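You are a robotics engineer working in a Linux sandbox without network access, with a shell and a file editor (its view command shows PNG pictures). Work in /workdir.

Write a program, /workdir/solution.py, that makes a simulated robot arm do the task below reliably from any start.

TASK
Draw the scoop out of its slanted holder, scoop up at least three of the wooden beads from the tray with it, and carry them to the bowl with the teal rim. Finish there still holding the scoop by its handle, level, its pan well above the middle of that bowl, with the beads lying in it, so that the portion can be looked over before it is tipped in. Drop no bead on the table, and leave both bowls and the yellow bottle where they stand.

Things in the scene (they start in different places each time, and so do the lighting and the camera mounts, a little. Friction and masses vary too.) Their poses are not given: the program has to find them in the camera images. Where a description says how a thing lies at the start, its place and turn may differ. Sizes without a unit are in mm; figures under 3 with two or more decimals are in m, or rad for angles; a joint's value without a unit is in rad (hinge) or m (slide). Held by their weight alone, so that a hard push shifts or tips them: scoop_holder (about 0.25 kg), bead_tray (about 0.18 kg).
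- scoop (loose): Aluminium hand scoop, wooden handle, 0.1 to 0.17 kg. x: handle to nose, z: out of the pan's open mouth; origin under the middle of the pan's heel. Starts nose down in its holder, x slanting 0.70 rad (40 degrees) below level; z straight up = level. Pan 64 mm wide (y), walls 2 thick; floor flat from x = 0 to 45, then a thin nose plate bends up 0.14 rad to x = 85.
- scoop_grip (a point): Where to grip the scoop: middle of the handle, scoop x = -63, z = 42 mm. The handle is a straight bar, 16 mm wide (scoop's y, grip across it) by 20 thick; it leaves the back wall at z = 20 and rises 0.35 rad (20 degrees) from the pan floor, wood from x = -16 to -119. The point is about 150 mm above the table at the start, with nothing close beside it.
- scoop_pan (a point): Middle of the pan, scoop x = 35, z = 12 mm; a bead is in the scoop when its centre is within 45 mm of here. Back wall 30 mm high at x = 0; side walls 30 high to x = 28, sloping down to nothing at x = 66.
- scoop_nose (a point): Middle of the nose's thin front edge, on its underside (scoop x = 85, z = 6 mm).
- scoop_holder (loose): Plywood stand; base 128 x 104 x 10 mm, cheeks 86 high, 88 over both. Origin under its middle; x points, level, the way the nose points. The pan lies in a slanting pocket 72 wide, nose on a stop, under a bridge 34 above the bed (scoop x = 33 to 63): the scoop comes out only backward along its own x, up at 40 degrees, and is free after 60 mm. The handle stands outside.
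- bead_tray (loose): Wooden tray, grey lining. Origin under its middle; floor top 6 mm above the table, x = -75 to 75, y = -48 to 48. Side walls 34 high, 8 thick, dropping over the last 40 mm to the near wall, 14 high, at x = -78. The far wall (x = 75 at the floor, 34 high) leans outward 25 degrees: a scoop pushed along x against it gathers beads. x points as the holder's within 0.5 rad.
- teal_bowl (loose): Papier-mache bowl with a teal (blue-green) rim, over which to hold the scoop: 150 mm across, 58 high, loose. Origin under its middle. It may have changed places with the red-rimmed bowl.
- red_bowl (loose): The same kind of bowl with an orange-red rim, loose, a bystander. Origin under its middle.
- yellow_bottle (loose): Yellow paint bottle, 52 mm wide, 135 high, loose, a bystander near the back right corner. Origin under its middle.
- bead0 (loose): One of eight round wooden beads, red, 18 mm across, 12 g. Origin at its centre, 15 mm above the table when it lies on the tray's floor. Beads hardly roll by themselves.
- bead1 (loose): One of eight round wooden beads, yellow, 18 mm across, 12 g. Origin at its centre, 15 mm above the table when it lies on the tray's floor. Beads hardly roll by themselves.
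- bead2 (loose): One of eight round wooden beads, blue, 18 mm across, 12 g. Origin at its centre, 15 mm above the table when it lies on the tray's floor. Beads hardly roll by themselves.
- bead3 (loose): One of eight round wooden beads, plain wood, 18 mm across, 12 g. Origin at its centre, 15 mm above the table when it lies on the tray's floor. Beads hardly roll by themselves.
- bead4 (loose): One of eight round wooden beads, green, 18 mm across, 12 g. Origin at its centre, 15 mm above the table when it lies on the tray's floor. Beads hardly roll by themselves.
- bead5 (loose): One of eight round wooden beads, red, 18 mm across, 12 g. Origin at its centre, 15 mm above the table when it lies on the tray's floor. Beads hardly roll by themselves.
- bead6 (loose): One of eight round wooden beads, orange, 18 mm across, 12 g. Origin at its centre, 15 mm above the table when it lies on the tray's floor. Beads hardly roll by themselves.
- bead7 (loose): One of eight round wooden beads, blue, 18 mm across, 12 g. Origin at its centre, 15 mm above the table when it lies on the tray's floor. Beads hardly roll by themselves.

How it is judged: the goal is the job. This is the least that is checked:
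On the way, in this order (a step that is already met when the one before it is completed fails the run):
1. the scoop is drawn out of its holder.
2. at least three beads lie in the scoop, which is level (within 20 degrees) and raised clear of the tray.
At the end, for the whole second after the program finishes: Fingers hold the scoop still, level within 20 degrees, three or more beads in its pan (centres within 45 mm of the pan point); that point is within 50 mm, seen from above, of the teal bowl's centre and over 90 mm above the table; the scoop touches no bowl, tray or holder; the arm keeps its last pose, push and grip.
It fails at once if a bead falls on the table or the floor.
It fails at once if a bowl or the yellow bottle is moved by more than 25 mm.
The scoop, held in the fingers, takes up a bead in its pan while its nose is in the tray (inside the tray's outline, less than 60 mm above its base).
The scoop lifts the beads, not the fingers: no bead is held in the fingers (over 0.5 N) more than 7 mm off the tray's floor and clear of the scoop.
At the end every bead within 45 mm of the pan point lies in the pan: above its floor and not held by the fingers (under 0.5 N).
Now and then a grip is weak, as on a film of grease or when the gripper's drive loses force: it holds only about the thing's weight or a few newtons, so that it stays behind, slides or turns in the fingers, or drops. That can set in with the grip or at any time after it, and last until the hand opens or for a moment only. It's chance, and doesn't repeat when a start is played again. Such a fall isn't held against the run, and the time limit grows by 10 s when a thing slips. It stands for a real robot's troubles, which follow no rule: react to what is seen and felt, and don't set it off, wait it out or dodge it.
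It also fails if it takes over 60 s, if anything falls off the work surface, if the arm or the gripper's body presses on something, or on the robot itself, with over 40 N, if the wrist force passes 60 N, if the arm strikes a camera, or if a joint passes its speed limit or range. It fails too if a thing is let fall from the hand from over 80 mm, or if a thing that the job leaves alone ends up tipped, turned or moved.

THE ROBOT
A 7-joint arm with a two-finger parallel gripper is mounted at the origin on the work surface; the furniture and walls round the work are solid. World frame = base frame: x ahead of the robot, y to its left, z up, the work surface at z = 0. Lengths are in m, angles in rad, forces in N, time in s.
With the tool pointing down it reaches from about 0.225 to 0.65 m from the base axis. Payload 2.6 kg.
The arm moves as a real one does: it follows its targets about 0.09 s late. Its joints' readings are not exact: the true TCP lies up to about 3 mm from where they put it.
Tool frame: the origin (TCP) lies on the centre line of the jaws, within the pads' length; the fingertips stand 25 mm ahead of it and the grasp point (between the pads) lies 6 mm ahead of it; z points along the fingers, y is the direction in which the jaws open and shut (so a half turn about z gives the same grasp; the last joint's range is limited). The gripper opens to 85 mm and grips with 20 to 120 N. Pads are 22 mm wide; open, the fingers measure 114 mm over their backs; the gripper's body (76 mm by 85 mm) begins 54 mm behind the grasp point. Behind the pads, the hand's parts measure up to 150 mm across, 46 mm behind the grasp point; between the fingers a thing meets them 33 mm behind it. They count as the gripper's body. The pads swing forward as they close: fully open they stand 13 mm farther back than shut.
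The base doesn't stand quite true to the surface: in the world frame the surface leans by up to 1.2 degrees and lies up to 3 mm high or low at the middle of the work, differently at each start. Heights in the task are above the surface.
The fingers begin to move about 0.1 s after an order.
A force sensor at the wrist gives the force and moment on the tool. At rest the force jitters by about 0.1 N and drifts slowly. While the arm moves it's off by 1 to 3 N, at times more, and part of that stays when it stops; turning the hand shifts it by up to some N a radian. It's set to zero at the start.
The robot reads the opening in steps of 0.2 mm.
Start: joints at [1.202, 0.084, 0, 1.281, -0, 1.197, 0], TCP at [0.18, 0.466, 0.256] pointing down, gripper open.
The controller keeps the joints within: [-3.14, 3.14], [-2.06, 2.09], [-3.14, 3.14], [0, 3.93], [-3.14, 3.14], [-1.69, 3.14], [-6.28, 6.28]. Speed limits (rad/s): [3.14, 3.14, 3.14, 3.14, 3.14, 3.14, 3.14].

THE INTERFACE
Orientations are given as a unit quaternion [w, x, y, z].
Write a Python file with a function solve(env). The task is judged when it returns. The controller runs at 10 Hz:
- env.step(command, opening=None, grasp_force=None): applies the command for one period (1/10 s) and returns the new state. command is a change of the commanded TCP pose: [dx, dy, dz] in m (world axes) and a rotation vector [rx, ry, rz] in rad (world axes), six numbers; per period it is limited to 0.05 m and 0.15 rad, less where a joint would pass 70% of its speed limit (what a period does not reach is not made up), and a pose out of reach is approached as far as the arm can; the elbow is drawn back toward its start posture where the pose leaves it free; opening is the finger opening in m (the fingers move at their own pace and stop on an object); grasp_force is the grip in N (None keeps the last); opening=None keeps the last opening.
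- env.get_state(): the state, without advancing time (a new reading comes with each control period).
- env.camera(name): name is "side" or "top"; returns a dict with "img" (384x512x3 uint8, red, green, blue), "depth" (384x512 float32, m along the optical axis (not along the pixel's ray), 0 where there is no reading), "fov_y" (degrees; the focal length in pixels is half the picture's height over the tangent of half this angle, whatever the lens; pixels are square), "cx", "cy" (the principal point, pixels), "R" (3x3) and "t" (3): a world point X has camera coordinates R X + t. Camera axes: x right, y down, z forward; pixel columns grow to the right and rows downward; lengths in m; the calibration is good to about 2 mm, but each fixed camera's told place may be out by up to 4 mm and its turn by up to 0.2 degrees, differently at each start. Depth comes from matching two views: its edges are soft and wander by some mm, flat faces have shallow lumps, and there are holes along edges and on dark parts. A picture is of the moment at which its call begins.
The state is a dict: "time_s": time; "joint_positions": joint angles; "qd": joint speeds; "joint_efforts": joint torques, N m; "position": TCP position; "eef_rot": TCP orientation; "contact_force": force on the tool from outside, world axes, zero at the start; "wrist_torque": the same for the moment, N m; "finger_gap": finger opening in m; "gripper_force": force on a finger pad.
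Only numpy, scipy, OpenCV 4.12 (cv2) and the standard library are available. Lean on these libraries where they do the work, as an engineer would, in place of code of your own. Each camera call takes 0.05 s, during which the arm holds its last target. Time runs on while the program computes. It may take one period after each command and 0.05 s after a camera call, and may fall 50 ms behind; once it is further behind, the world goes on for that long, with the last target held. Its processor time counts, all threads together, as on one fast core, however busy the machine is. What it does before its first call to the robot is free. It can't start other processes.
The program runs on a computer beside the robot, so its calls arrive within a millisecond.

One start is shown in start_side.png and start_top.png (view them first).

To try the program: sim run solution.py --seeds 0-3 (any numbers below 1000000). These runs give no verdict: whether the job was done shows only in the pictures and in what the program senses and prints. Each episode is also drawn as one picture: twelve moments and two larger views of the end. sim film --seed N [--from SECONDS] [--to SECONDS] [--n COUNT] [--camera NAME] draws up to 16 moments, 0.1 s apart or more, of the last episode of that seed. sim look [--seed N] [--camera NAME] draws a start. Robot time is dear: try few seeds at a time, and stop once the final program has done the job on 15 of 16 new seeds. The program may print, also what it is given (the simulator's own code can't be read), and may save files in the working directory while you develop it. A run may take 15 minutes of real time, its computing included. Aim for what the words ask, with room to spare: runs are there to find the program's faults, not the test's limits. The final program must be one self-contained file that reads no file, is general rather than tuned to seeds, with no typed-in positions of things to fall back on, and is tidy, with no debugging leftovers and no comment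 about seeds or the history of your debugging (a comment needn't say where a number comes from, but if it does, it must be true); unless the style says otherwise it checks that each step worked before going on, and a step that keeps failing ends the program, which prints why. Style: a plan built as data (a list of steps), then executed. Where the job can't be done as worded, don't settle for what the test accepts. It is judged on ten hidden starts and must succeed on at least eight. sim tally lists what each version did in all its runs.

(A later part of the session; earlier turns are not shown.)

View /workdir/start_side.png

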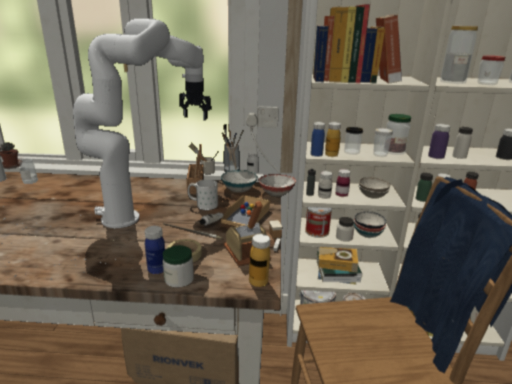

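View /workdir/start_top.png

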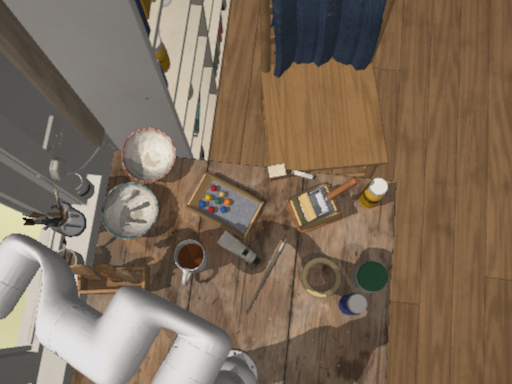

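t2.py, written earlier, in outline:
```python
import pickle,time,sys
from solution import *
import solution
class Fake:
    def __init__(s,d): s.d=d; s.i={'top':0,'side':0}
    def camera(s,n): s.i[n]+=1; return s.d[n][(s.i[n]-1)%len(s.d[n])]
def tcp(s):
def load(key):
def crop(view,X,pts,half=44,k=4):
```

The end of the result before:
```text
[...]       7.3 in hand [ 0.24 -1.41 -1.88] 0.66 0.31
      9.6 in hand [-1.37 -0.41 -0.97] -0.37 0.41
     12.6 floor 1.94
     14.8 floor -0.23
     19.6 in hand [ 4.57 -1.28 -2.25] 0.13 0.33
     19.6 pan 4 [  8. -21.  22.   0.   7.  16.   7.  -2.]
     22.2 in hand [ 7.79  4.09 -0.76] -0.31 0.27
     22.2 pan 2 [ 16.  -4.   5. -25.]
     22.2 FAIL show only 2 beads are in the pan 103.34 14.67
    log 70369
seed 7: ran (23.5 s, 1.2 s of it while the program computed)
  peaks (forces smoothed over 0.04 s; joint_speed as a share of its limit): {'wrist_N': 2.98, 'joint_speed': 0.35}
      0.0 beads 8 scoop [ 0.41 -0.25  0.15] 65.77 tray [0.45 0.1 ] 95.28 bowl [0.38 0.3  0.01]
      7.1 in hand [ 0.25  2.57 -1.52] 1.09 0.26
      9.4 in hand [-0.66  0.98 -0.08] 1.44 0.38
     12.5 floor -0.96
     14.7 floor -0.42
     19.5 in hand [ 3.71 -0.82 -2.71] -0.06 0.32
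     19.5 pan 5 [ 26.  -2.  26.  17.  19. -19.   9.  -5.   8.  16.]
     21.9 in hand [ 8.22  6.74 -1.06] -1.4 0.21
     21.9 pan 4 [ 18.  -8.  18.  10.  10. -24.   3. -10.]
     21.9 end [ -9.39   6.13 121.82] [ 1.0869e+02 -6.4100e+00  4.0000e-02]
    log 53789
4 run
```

```bash
cd /workdir; cat > t4.py <<'E'
from t2 import *
allims=[]
for key in sys.argv[1:]:
  log,cams,f=load(key); s=Scene(f); s.find_scoop_in_holder(); ims=[]; print(key)
  for n,st,c in cams[6::2]:
    s.look(); E=tcp(st)@inv(GRASP); t=time.time(); p,sup=s.find_scoop_in_hand(E); T=scoop_poses(E@pose(GRIP),p[None])[0]
    b=s.beads_in_pan(T); print(round(st['time_s'],1),p[:3]/MM,round(p[4]/DEG,1),round(sup,2),len(b),st['gripper_force'],st['finger_gap']); ims.append(overlay(s,T,b))
  allims+=ims[:6]
allims+=[np.zeros_like(allims[0])]*(-len(allims)%6)
cv2.imwrite('a.png',np.vstack([np.hstack(allims[i:i+6]) for i in range(0,len(allims),6)]))
E
cat > lg.py <<'E'
from t2 import *
log,_,_=load(sys.argv[1])
for cmd,k,s in log:
    if float(sys.argv[2])<s['time_s']<float(sys.argv[3]): print(round(s['time_s'],1),np.round(s['position']*1e3,1),np.round(s['contact_force'],2),np.round(s['wrist_torque'],3),round(s['gripper_force'],1),round(s['finger_gap']*1e3,1))
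E
OMP_NUM_THREADS=1 python3 t4.py 65356 12133 70369 53789; python3 lg.py 65356 5 12;python3 lg.py 12133 5 10
```

View /workdir/a.png

```text
65356
7.5 [ 2.12   0.039 -6.628] 1.0 0.33 0 97.62137174606323 0.014454000000000002
8.2 [ 0.465  0.452 -8.623] 3.0 0.37 0 14.846424758434296 0.015768
8.8 [ 4.386  0.41  -9.23 ] 7.1 0.39 0 98.17018747329712 0.014454000000000002
9.4 [ 4.409  0.217 -9.212] 7.2 0.39 0 98.17065954208374 0.014454000000000002
10.0 [ 4.412  0.124 -8.847] 6.9 0.43 0 98.1703770160675 0.014454000000000002
12133
7.4 [ 1.149  5.598 -1.616] 0.7 0.36 0 96.7287540435791 0.014454000000000002
9.7 [-2.162  3.608 -5.233] 7.3 0.41 0 98.38143110275269 0.014454000000000002
9.9 [-2.332  3.651 -4.268] 7.3 0.41 0 98.3813738822937 0.014454000000000002
10.5 [-1.951  3.412 -5.134] 7.7 0.41 0 98.38138818740845 0.014454000000000002
11.1 [-2.192  3.343 -5.368] 7.5 0.37 0 98.3815598487854 0.014454000000000002
11.7 [-2.167  3.478 -4.955] 7.4 0.39 0 98.38124513626099 0.014454000000000002
70369
7.4 [ 0.098 -1.361 -1.842] 0.7 0.31 0 97.48794436454773 0.014673
9.7 [-1.232 -0.315 -0.936] -0.4 0.41 0 97.3745048046112 0.014673
19.6 [ 3.939 -1.723 -4.496] -0.2 0.33 4 103.29752683639526 0.014673
22.2 [11.651  2.542 -5.238] -0.6 0.28 2 103.33670496940613 0.014673
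22.4 [12.468  2.347 -3.593] 0.4 0.25 2 103.33767414093018 0.014673
23.1 [11.964  0.094 -5.728] -0.5 0.29 2 103.33698749542236 0.014673
23.6 [12.106  2.343 -5.255] -0.3 0.27 2 103.33657264709473 0.014673
24.2 [12.276  2.156 -5.917] -0.2 0.27 2 103.33711981773376 0.014673
53789
7.2 [ 0.124  2.584 -1.484] 1.1 0.27 0 97.5032365322113 0.014673
9.5 [-0.556  0.966 -0.096] 1.5 0.39 0 97.55947351455688 0.014673
19.6 [ 2.296  0.464 -1.26 ] 0.6 0.32 5 97.523592710495 0.014673
22.0 [10.852  6.874 -2.786] -0.0 0.22 4 97.56230235099792 0.014673
5.0 [ 433.8 -271.8  161. ] [-0.69  0.27 -0.45] [ 0.236 -0.028  0.018] 0.0 49.9
5.2 [ 435.7 -279.8  157.4] [-0.43 -0.56 -0.42] [ 0.226 -0.026 -0.001] 0.0 49.9
5.2 [ 437.1 -285.8  154.8] [0.44 0.41 0.09] [ 0.226 -0.028  0.005] 0.0 49.9
5.3 [ 437.9 -289.4  153.1] [ 0.    0.24 -0.18] [ 0.235 -0.049  0.016] 0.0 49.9
5.5 [ 438.3 -290.7  152.6] [0.07 0.1  0.02] [ 0.232 -0.035 -0.007] 0.0 49.9
5.5 [ 438.4 -290.7  152.6] [-0.17  0.26  0.07] [ 0.251 -0.024  0.006] 0.0 49.9
5.7 [ 438.5 -290.6  152.6] [-0.05  0.45 -0.21] [ 0.217 -0.02  -0.003] 0.0 36.8
5.8 [ 438.5 -290.6  152.7] [-0.06  0.09  0.13] [ 0.228 -0.023  0.009] 0.0 21.7
5.8 [ 438.8 -290.6  152.9] [0.04 0.24 1.13] [ 0.24  -0.074 -0.044] 97.3 14.5
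6.0 [ 438.8 -290.5  152.9] [-0.07  0.54  0.98] [ 0.246 -0.071 -0.035] 97.3 14.5
6.0 [ 438.8 -290.5  152.9] [-0.18  0.49  1.12] [ 0.255 -0.06  -0.044] 97.3 14.5
6.2 [ 438.8 -290.5  152.9] [0.08 0.58 1.07] [ 0.26  -0.056 -0.033] 97.3 14.5
6.2 [ 438.8 -290.5  152.9] [0.14 0.3  0.92] [ 0.258 -0.063 -0.022] 97.3 14.5
6.3 [ 438.7 -290.7  153.1] [ 0.31  2.29 -0.66] [ 0.57  -0.095 -0.023] 97.3 14.5
6.5 [ 438.5 -292.2  154.2] [ 0.67  2.12 -0.59] [ 0.595 -0.064 -0.037] 97.4 14.5
6.5 [ 437.9 -296.4  157.6] [ 1.16  1.95 -1.39] [ 0.589 -0.048 -0.041] 97.5 14.5
6.7 [ 437.1 -302.7  162.7] [-0.11  1.25 -2.2 ] [ 0.589 -0.067 -0.032] 97.5 14.5
6.8 [ 436.2 -310.2  168.8] [ 1.52  2.29 -1.07] [ 0.579 -0.051 -0.035] 97.6 14.5
6.8 [ 435.1 -318.2  175.4] [ 0.84  1.5  -0.4 ] [ 0.559 -0.068 -0.023] 97.5 14.5
7.0 [ 434.1 -326.2  181.9] [ 0.6   1.58 -0.73] [ 0.591 -0.053 -0.01 ] 97.5 14.5
7.0 [ 433.2 -333.4  187.7] [ 0.19  0.73 -1.39] [ 0.29  -0.044  0.017] 97.5 14.5
7.2 [ 432.1 -339.4  192.4] [ 0.9   0.19 -0.68] [ 0.281 -0.038  0.011] 97.5 14.5
7.2 [ 431.6 -343.2  195.4] [-0.4  -0.19 -1.13] [ 0.278 -0.033 -0.001] 97.6 14.5
7.3 [ 431.4 -344.6  196.5] [-0.28  0.33 -1.41] [ 0.274 -0.037  0.011] 97.6 14.5
7.5 [ 431.4 -344.5  196.4] [-0.02  0.36 -1.57] [ 0.313 -0.046  0.016] 97.6 14.5
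7.9 [ 431.2 -344.3  197.5] [-0.87  0.31 -2.24] [ 0.317 -0.023 -0.008] 97.6 14.5
8.0 [ 430.9 -344.2  205. ] [-0.23 -0.38 -2.3 ] [ 0.339 -0.032  0.017] 97.6 14.5
8.1 [ 431.2 -344.3  219.8] [-0.69  0.88 -0.3 ] [ 0.315 -0.029 -0.001] 97.6 14.5
8.2 [ 431.7 -343.7  232.7] [ 0.59 -0.76  0.28] [ 0.244 -0.061  0.002] 41.4 15.3
8.4 [ 430.7 -341.   234.7] [-0.07  0.37 -1.54] [ 0.307 -0.029  0.008] 98.2 14.5
8.5 [ 430.6 -341.   234.3] [ 0.53  0.17 -1.52] [ 0.302 -0.034  0.006] 98.2 14.5
8.6 [ 430.6 -341.   234.2] [ 0.39  0.13 -1.58] [ 0.315 -0.038  0.005] 98.2 14.5
8.7 [ 430.6 -341.   234.2] [ 0.27  0.09 -1.52] [ 0.305 -0.045 -0.003] 98.2 14.5
8.8 [ 430.5 -341.   234.2] [ 0.11  0.12 -1.67] [ 0.313 -0.042  0.   ] 98.2 14.5
9.0 [ 430.5 -341.   234.2] [ 0.22  0.16 -1.66] [ 0.318 -0.043 -0.002] 98.2 14.5
9.1 [ 430.5 -341.   234.2] [ 0.29 -0.05 -1.56] [ 0.299 -0.029  0.002] 98.2 14.5
9.2 [ 430.6 -341.   234.2] [ 0.2   0.24 -1.53] [ 0.305 -0.036  0.013] 98.2 14.5
9.3 [ 430.6 -341.   234.2] [ 0.25  0.19 -1.41] [ 0.308 -0.025 -0.005] 98.2 14.5
9.4 [ 430.6 -341.   234.2] [ 0.16  0.34 -1.77] [ 0.294 -0.035  0.002] 98.2 14.5
9.6 [ 430.5 -341.   234.2] [ 0.4   0.32 -1.45] [ 0.304 -0.024  0.007] 98.2 14.5
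9.7 [ 430.5 -341.   234.2] [ 0.22  0.37 -1.51] [ 0.301 -0.017  0.015] 98.2 14.5
9.8 [ 430.6 -341.   234.2] [ 0.46  0.33 -1.51] [ 0.294 -0.037 -0.011] 98.2 14.5
9.9 [ 430.6 -341.   234.2] [ 0.2   0.24 -1.47] [ 0.303 -0.037  0.01 ] 98.2 14.5
10.0 [ 430.5 -341.   234.2] [ 0.16  0.14 -1.49] [ 0.307 -0.028  0.001] 98.2 14.5
10.2 [ 430.5 -341.   234.2] [ 0.14  0.23 -1.41] [ 0.302 -0.037  0.015] 98.2 14.5
10.3 [ 430.5 -341.   234.2] [ 0.3   0.06 -1.64] [ 0.29  -0.035 -0.013] 98.2 14.5
10.4 [ 430.6 -341.   234.2] [ 0.16  0.21 -1.45] [ 0.307 -0.033  0.007] 98.2 14.5
10.5 [ 430.6 -341.   234.2] [ 0.16  0.07 -1.54] [ 0.29  -0.032  0.012] 98.2 14.5
10.6 [ 430.6 -341.   234.2] [ 0.3   0.17 -1.63] [ 0.302 -0.04   0.011] 98.2 14.5
5.0 [ 461.5 -239.4  157. ] [-0.06  1.68 -1.11] [ 0.335 -0.016 -0.053] 0.0 49.9
5.1 [ 463.3 -245.3  154.3] [ 0.22  0.68 -0.74] [ 0.318 -0.013 -0.04 ] 0.0 49.9
5.2 [ 464.4 -248.9  152.7] [-0.12  0.64 -0.89] [ 0.305 -0.013 -0.047] 0.0 49.9
5.3 [ 464.8 -250.2  152.1] [-0.2   0.7  -1.37] [ 0.321 -0.021 -0.029] 0.0 49.9
5.4 [ 464.9 -250.2  152.1] [-0.14  0.84 -0.86] [ 0.326 -0.028 -0.044] 0.0 49.9
5.5 [ 465.  -250.   152.2] [-0.05  0.68 -1.28] [ 0.327 -0.028 -0.056] 0.0 36.8
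5.6 [ 465.1 -250.   152.2] [ 1.12  0.73 -0.84] [ 0.29  -0.168  0.043] 0.3 21.7
5.7 [ 465.2 -249.9  152.4] [-0.27  1.62  0.36] [ 0.428  0.097 -0.06 ] 96.6 14.5
5.8 [ 465.2 -249.9  152.4] [-0.42  1.27  0.19] [ 0.387  0.113 -0.069] 96.6 14.5
5.9 [ 465.2 -249.9  152.5] [-0.39  1.22  0.36] [ 0.379  0.089 -0.057] 96.6 14.5
6.0 [ 465.2 -249.9  152.5] [-0.24  1.19 -0.  ] [ 0.372  0.086 -0.054] 96.6 14.5
6.1 [ 465.2 -249.9  152.5] [-0.28  1.27  0.38] [ 0.368  0.1   -0.056] 96.6 14.5
6.2 [ 465.2 -250.1  152.6] [-0.49  2.3  -1.86] [ 0.651 -0.015 -0.047] 96.6 14.5
6.3 [ 465.3 -251.7  153.8] [-0.48  2.71 -1.97] [ 0.687 -0.016 -0.085] 96.6 14.5
6.4 [ 465.4 -255.9  157.2] [-0.08  2.78 -2.28] [ 0.695 -0.044 -0.118] 96.7 14.5
6.5 [ 465.5 -262.3  162.3] [ 0.07  2.49 -2.96] [ 0.675 -0.002 -0.075] 96.8 14.5
6.6 [ 465.6 -269.8  168.4] [ 0.17  2.69 -1.68] [ 0.651  0.003 -0.066] 96.8 14.5
6.7 [ 465.7 -278.   175. ] [-0.9   1.54 -0.74] [ 0.626 -0.005 -0.071] 96.8 14.5
6.8 [ 465.8 -286.   181.5] [-0.08  1.48 -2.42] [ 0.627 -0.013 -0.09 ] 96.8 14.5
6.9 [ 465.9 -293.3  187.3] [-0.34  1.   -2.88] [ 0.375 -0.026 -0.066] 96.7 14.5
7.0 [ 465.8 -299.3  192. ] [ 0.19  0.55 -2.44] [ 0.362 -0.027 -0.041] 96.7 14.5
7.1 [ 465.8 -303.1  195. ] [-0.87  0.21 -1.78] [ 0.364 -0.02  -0.033] 96.7 14.5
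7.2 [ 465.8 -304.5  196.1] [-0.51  0.52 -2.27] [ 0.367 -0.026 -0.036] 96.7 14.5
7.3 [ 465.8 -304.5  196.1] [-0.58  0.87 -2.15] [ 0.384  0.004 -0.049] 96.7 14.5
7.8 [ 465.6 -304.2  197.1] [-0.49  1.06 -2.51] [ 0.392  0.002 -0.054] 96.7 14.5
7.9 [ 465.3 -304.2  204.6] [ 0.78  1.4  -3.24] [ 0.418 -0.002 -0.066] 96.7 14.5
8.0 [ 465.6 -304.3  219.5] [ 0.66  1.31 -3.15] [ 0.399 -0.037 -0.04 ] 96.7 14.5
8.1 [ 466.2 -304.3  234.2] [-0.21  0.99 -0.97] [ 0.365 -0.021 -0.051] 96.7 14.5
8.2 [ 464.9 -300.3  236.6] [ 0.09 -0.13 -0.3 ] [ 0.227 -0.061 -0.017] 96.8 14.5
8.3 [ 457.4 -284.9  222.2] [ 0.23  1.77 -1.4 ] [ 0.314  0.001 -0.05 ] 96.7 14.5
8.4 [ 449.1 -266.5  207.9] [-0.2   0.83 -3.05] [ 0.249 -0.038 -0.02 ] 96.7 14.5
8.5 [ 440.4 -247.1  192.1] [-0.85  0.91 -1.33] [ 0.162  0.009 -0.003] 96.7 14.5
8.6 [ 431.5 -227.1  176. ] [0.24 2.75 0.14] [ 0.072  0.026 -0.006] 96.7 14.5
8.7 [ 421.8 -206.8  160.7] [ 2.29 -1.28 -3.17] [0.013 0.038 0.004] 96.7 14.5
8.8 [ 414.5 -188.4  148.9] [1.39 1.64 1.26] [-0.012  0.013  0.015] 74.3 14.9
8.9 [ 406.4 -172.1  130.6] [ 0.48 -0.01 -2.53] [-0.129  0.079  0.025] 98.3 14.5
9.0 [ 398.8 -155.7  123.5] [-0.87 -1.21 -0.1 ] [-0.161  0.057  0.008] 98.4 14.5
9.1 [ 393.1 -141.2  114.4] [-2.47 -0.97  0.33] [-0.213  0.073  0.023] 98.4 14.5
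9.2 [ 387.7 -129.6  100.6] [-0.79 -1.26 -1.19] [-0.259  0.113  0.046] 98.4 14.5
9.3 [ 383.7 -121.4   89.4] [-0.56 -1.   -1.19] [-0.28   0.122  0.041] 98.4 14.5
9.4 [ 381.4 -116.8   82.6] [-0.22 -0.25 -2.14] [-0.307  0.113  0.043] 98.4 14.5
9.5 [ 380.8 -115.3   80.2] [-0.38 -1.3  -1.35] [-0.336  0.109  0.045] 98.4 14.5
9.6 [ 381.  -115.3   80.1] [ 0.05 -1.41 -0.55] [-0.329  0.093  0.039] 98.4 14.5
```

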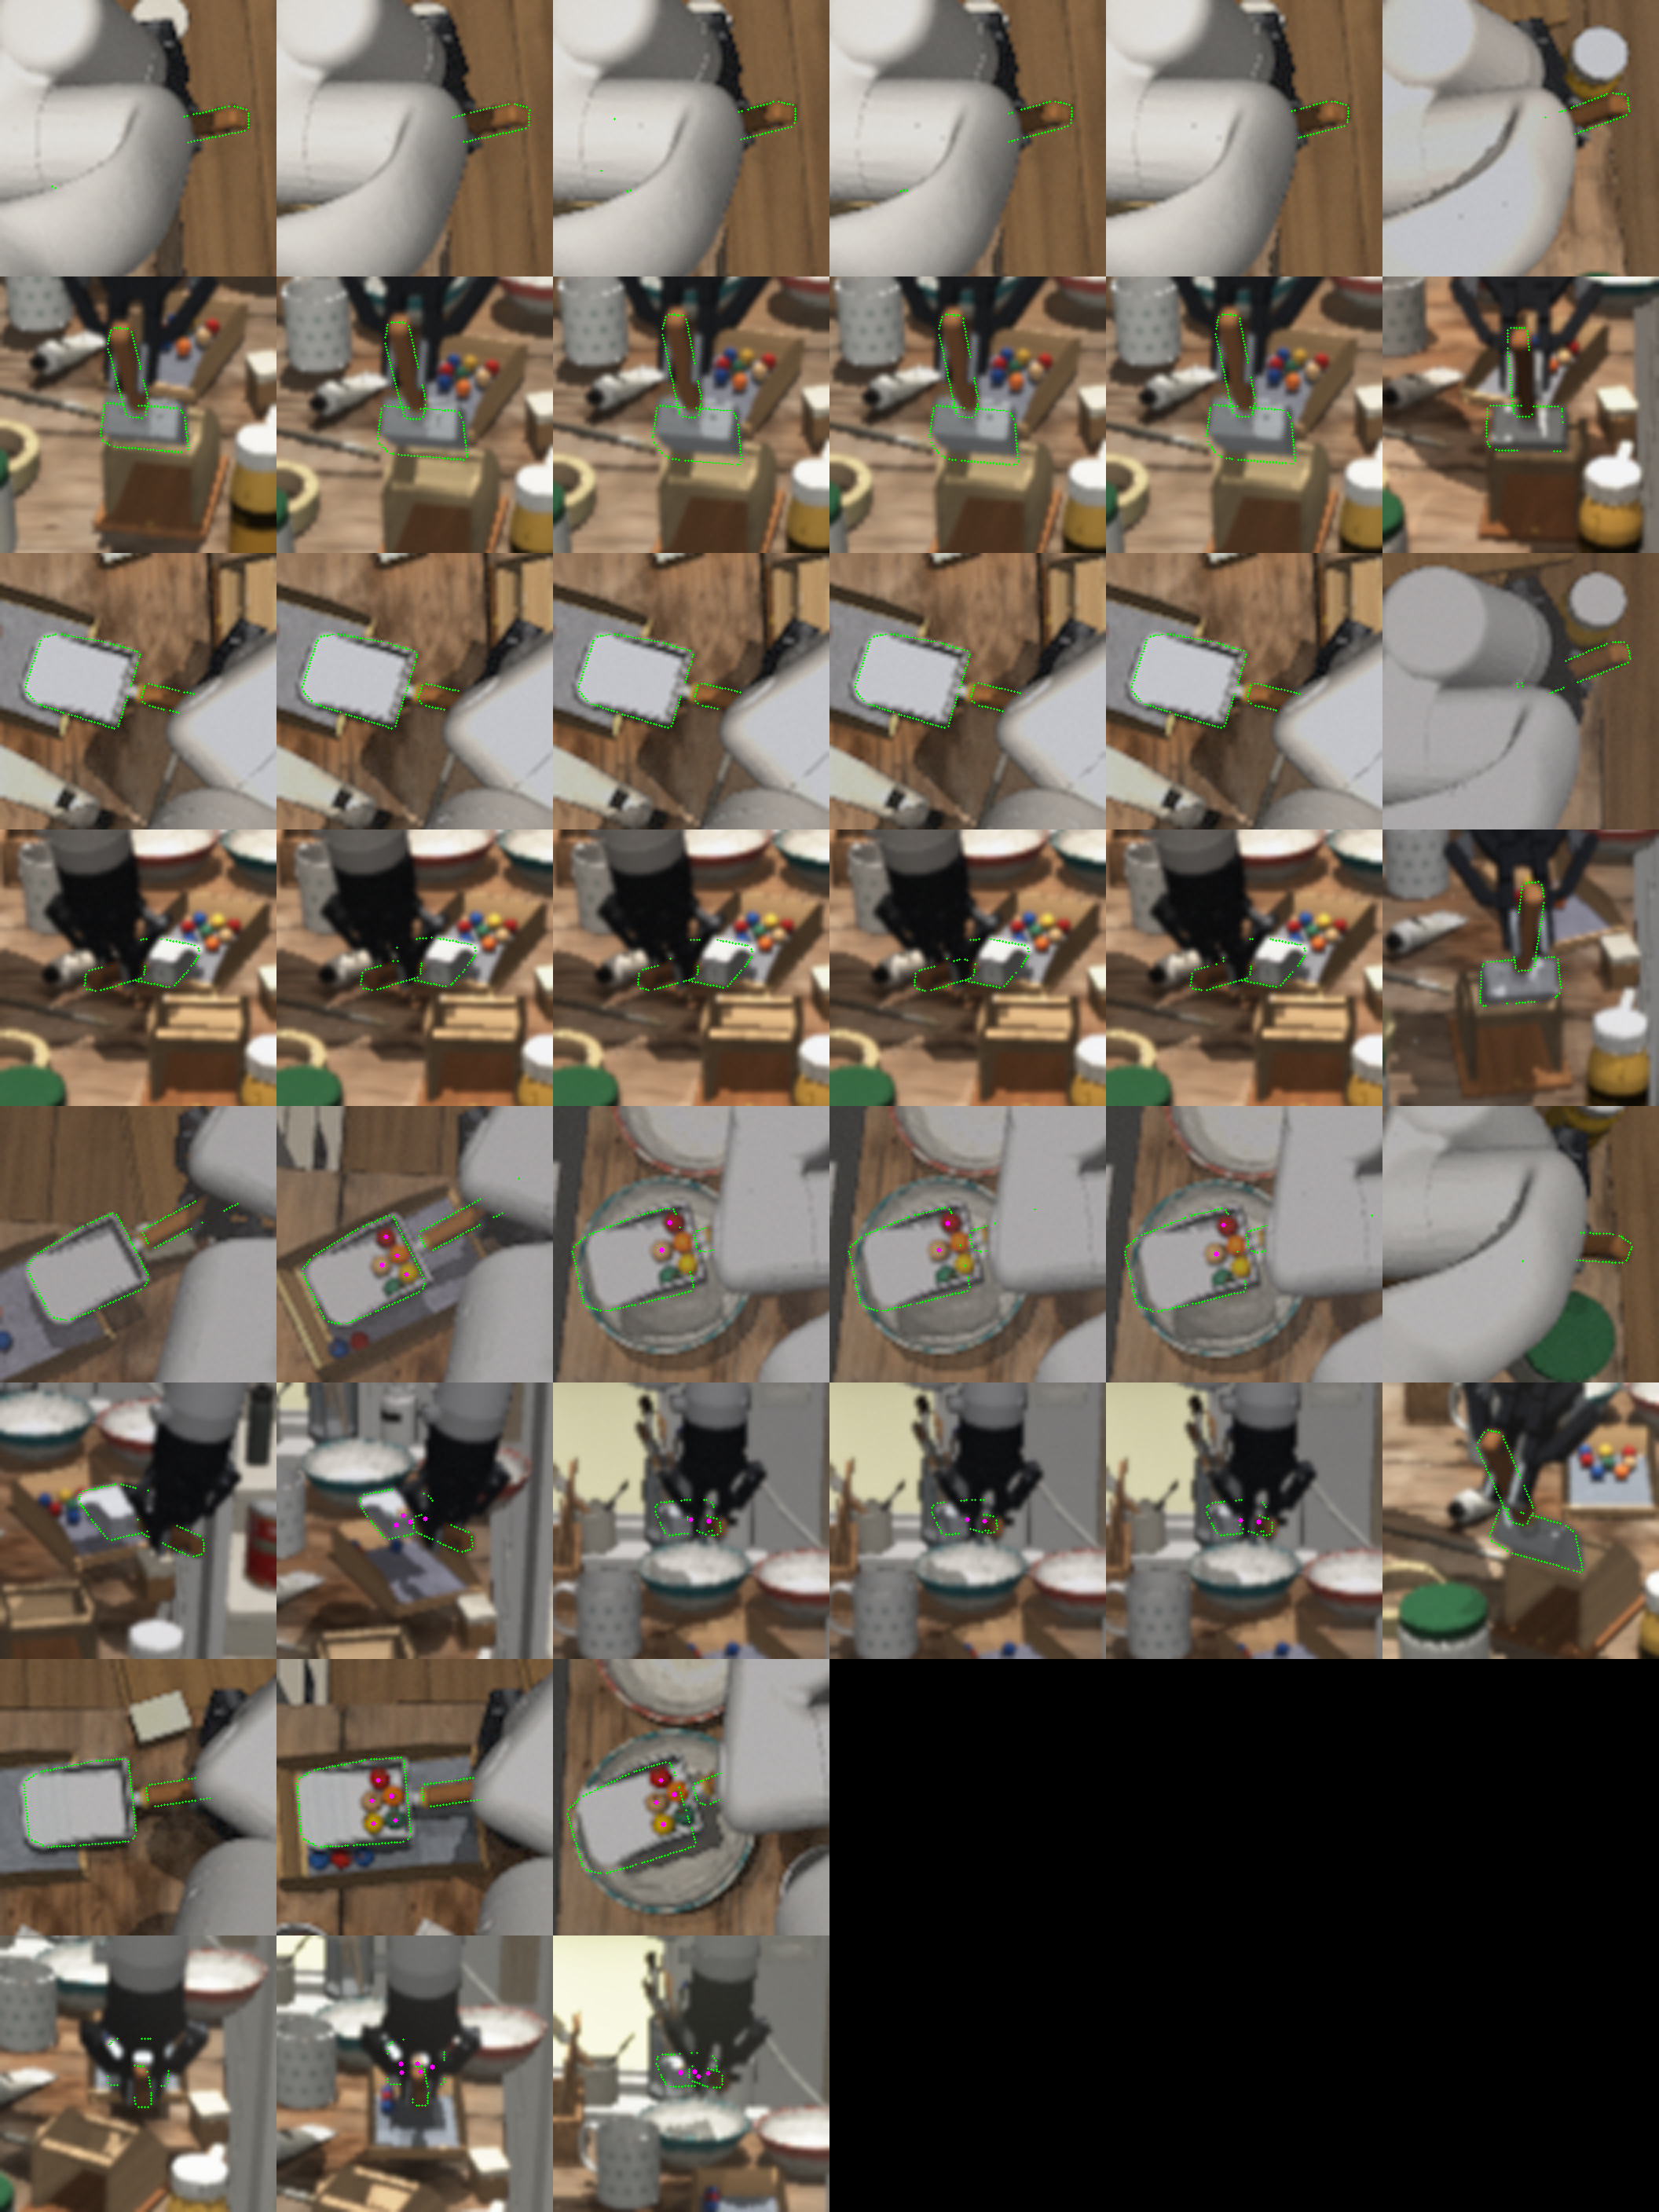

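```bash
cd /workdir; cat > diff.py <<'E'
from t2 import *
ims=[]
for key in sys.argv[1:]:
    log,cams,f=load(key); a=f.d['top'][0]['img']; b=f.d['top'][-1]['img']
    g=lambda x: cv2.cvtColor(x,cv2.COLOR_RGB2GRAY)
    ims.append(cv2.resize(np.dstack([g(b),g(b),g(a)])[130:260,100:420],None,fx=3,fy=3,interpolation=cv2.INTER_CUBIC))
ims+=[np.zeros_like(ims[0])]*(len(ims)%2)
cv2.imwrite('a.png',np.vstack([np.hstack(ims[i:i+2]) for i in range(0,len(ims),2)]))
E
python3 diff.py 12133 70369 53789 988509
cat > t5.py <<'E'
from t2 import *
ims=[]
for key in (70369,53789):
  log,cams,f=load(key); s=Scene(f); s.find_scoop_in_holder()
  for n,st,c in cams[6::2][:4]:
    s.look()
    if st['time_s']<9: continue
    E=tcp(st)@inv(GRASP); xs=np.arange(-.04,.11,MM/2); ys=np.arange(-.055,.055,MM/2)
    z=apply(inv(E),s.top.cloud())[...,2].astype(np.float32)
    Z=s.top.rectify(z,E,xs,ys,0.011); C=s.top.rectify(s.top.rgb,E,xs,ys,0.011)[...,::-1]
    t=s.top.rectify(s.top.tint,E,xs,ys,0.011); S=np.linalg.norm(t-[-.2,-.47],axis=2)
    cm=lambda v: cv2.applyColorMap(np.clip(np.nan_to_num(v)*255,0,255).astype(np.uint8),cv2.COLORMAP_TURBO)
    ims.append(np.vstack([C.astype(np.uint8),cm((Z+.05)/.09),cm(S/.6)]))
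cv2.imwrite('b.png',np.hstack(ims))
E
python3 t5.py
```

View /workdir/a.png

View /workdir/b.png

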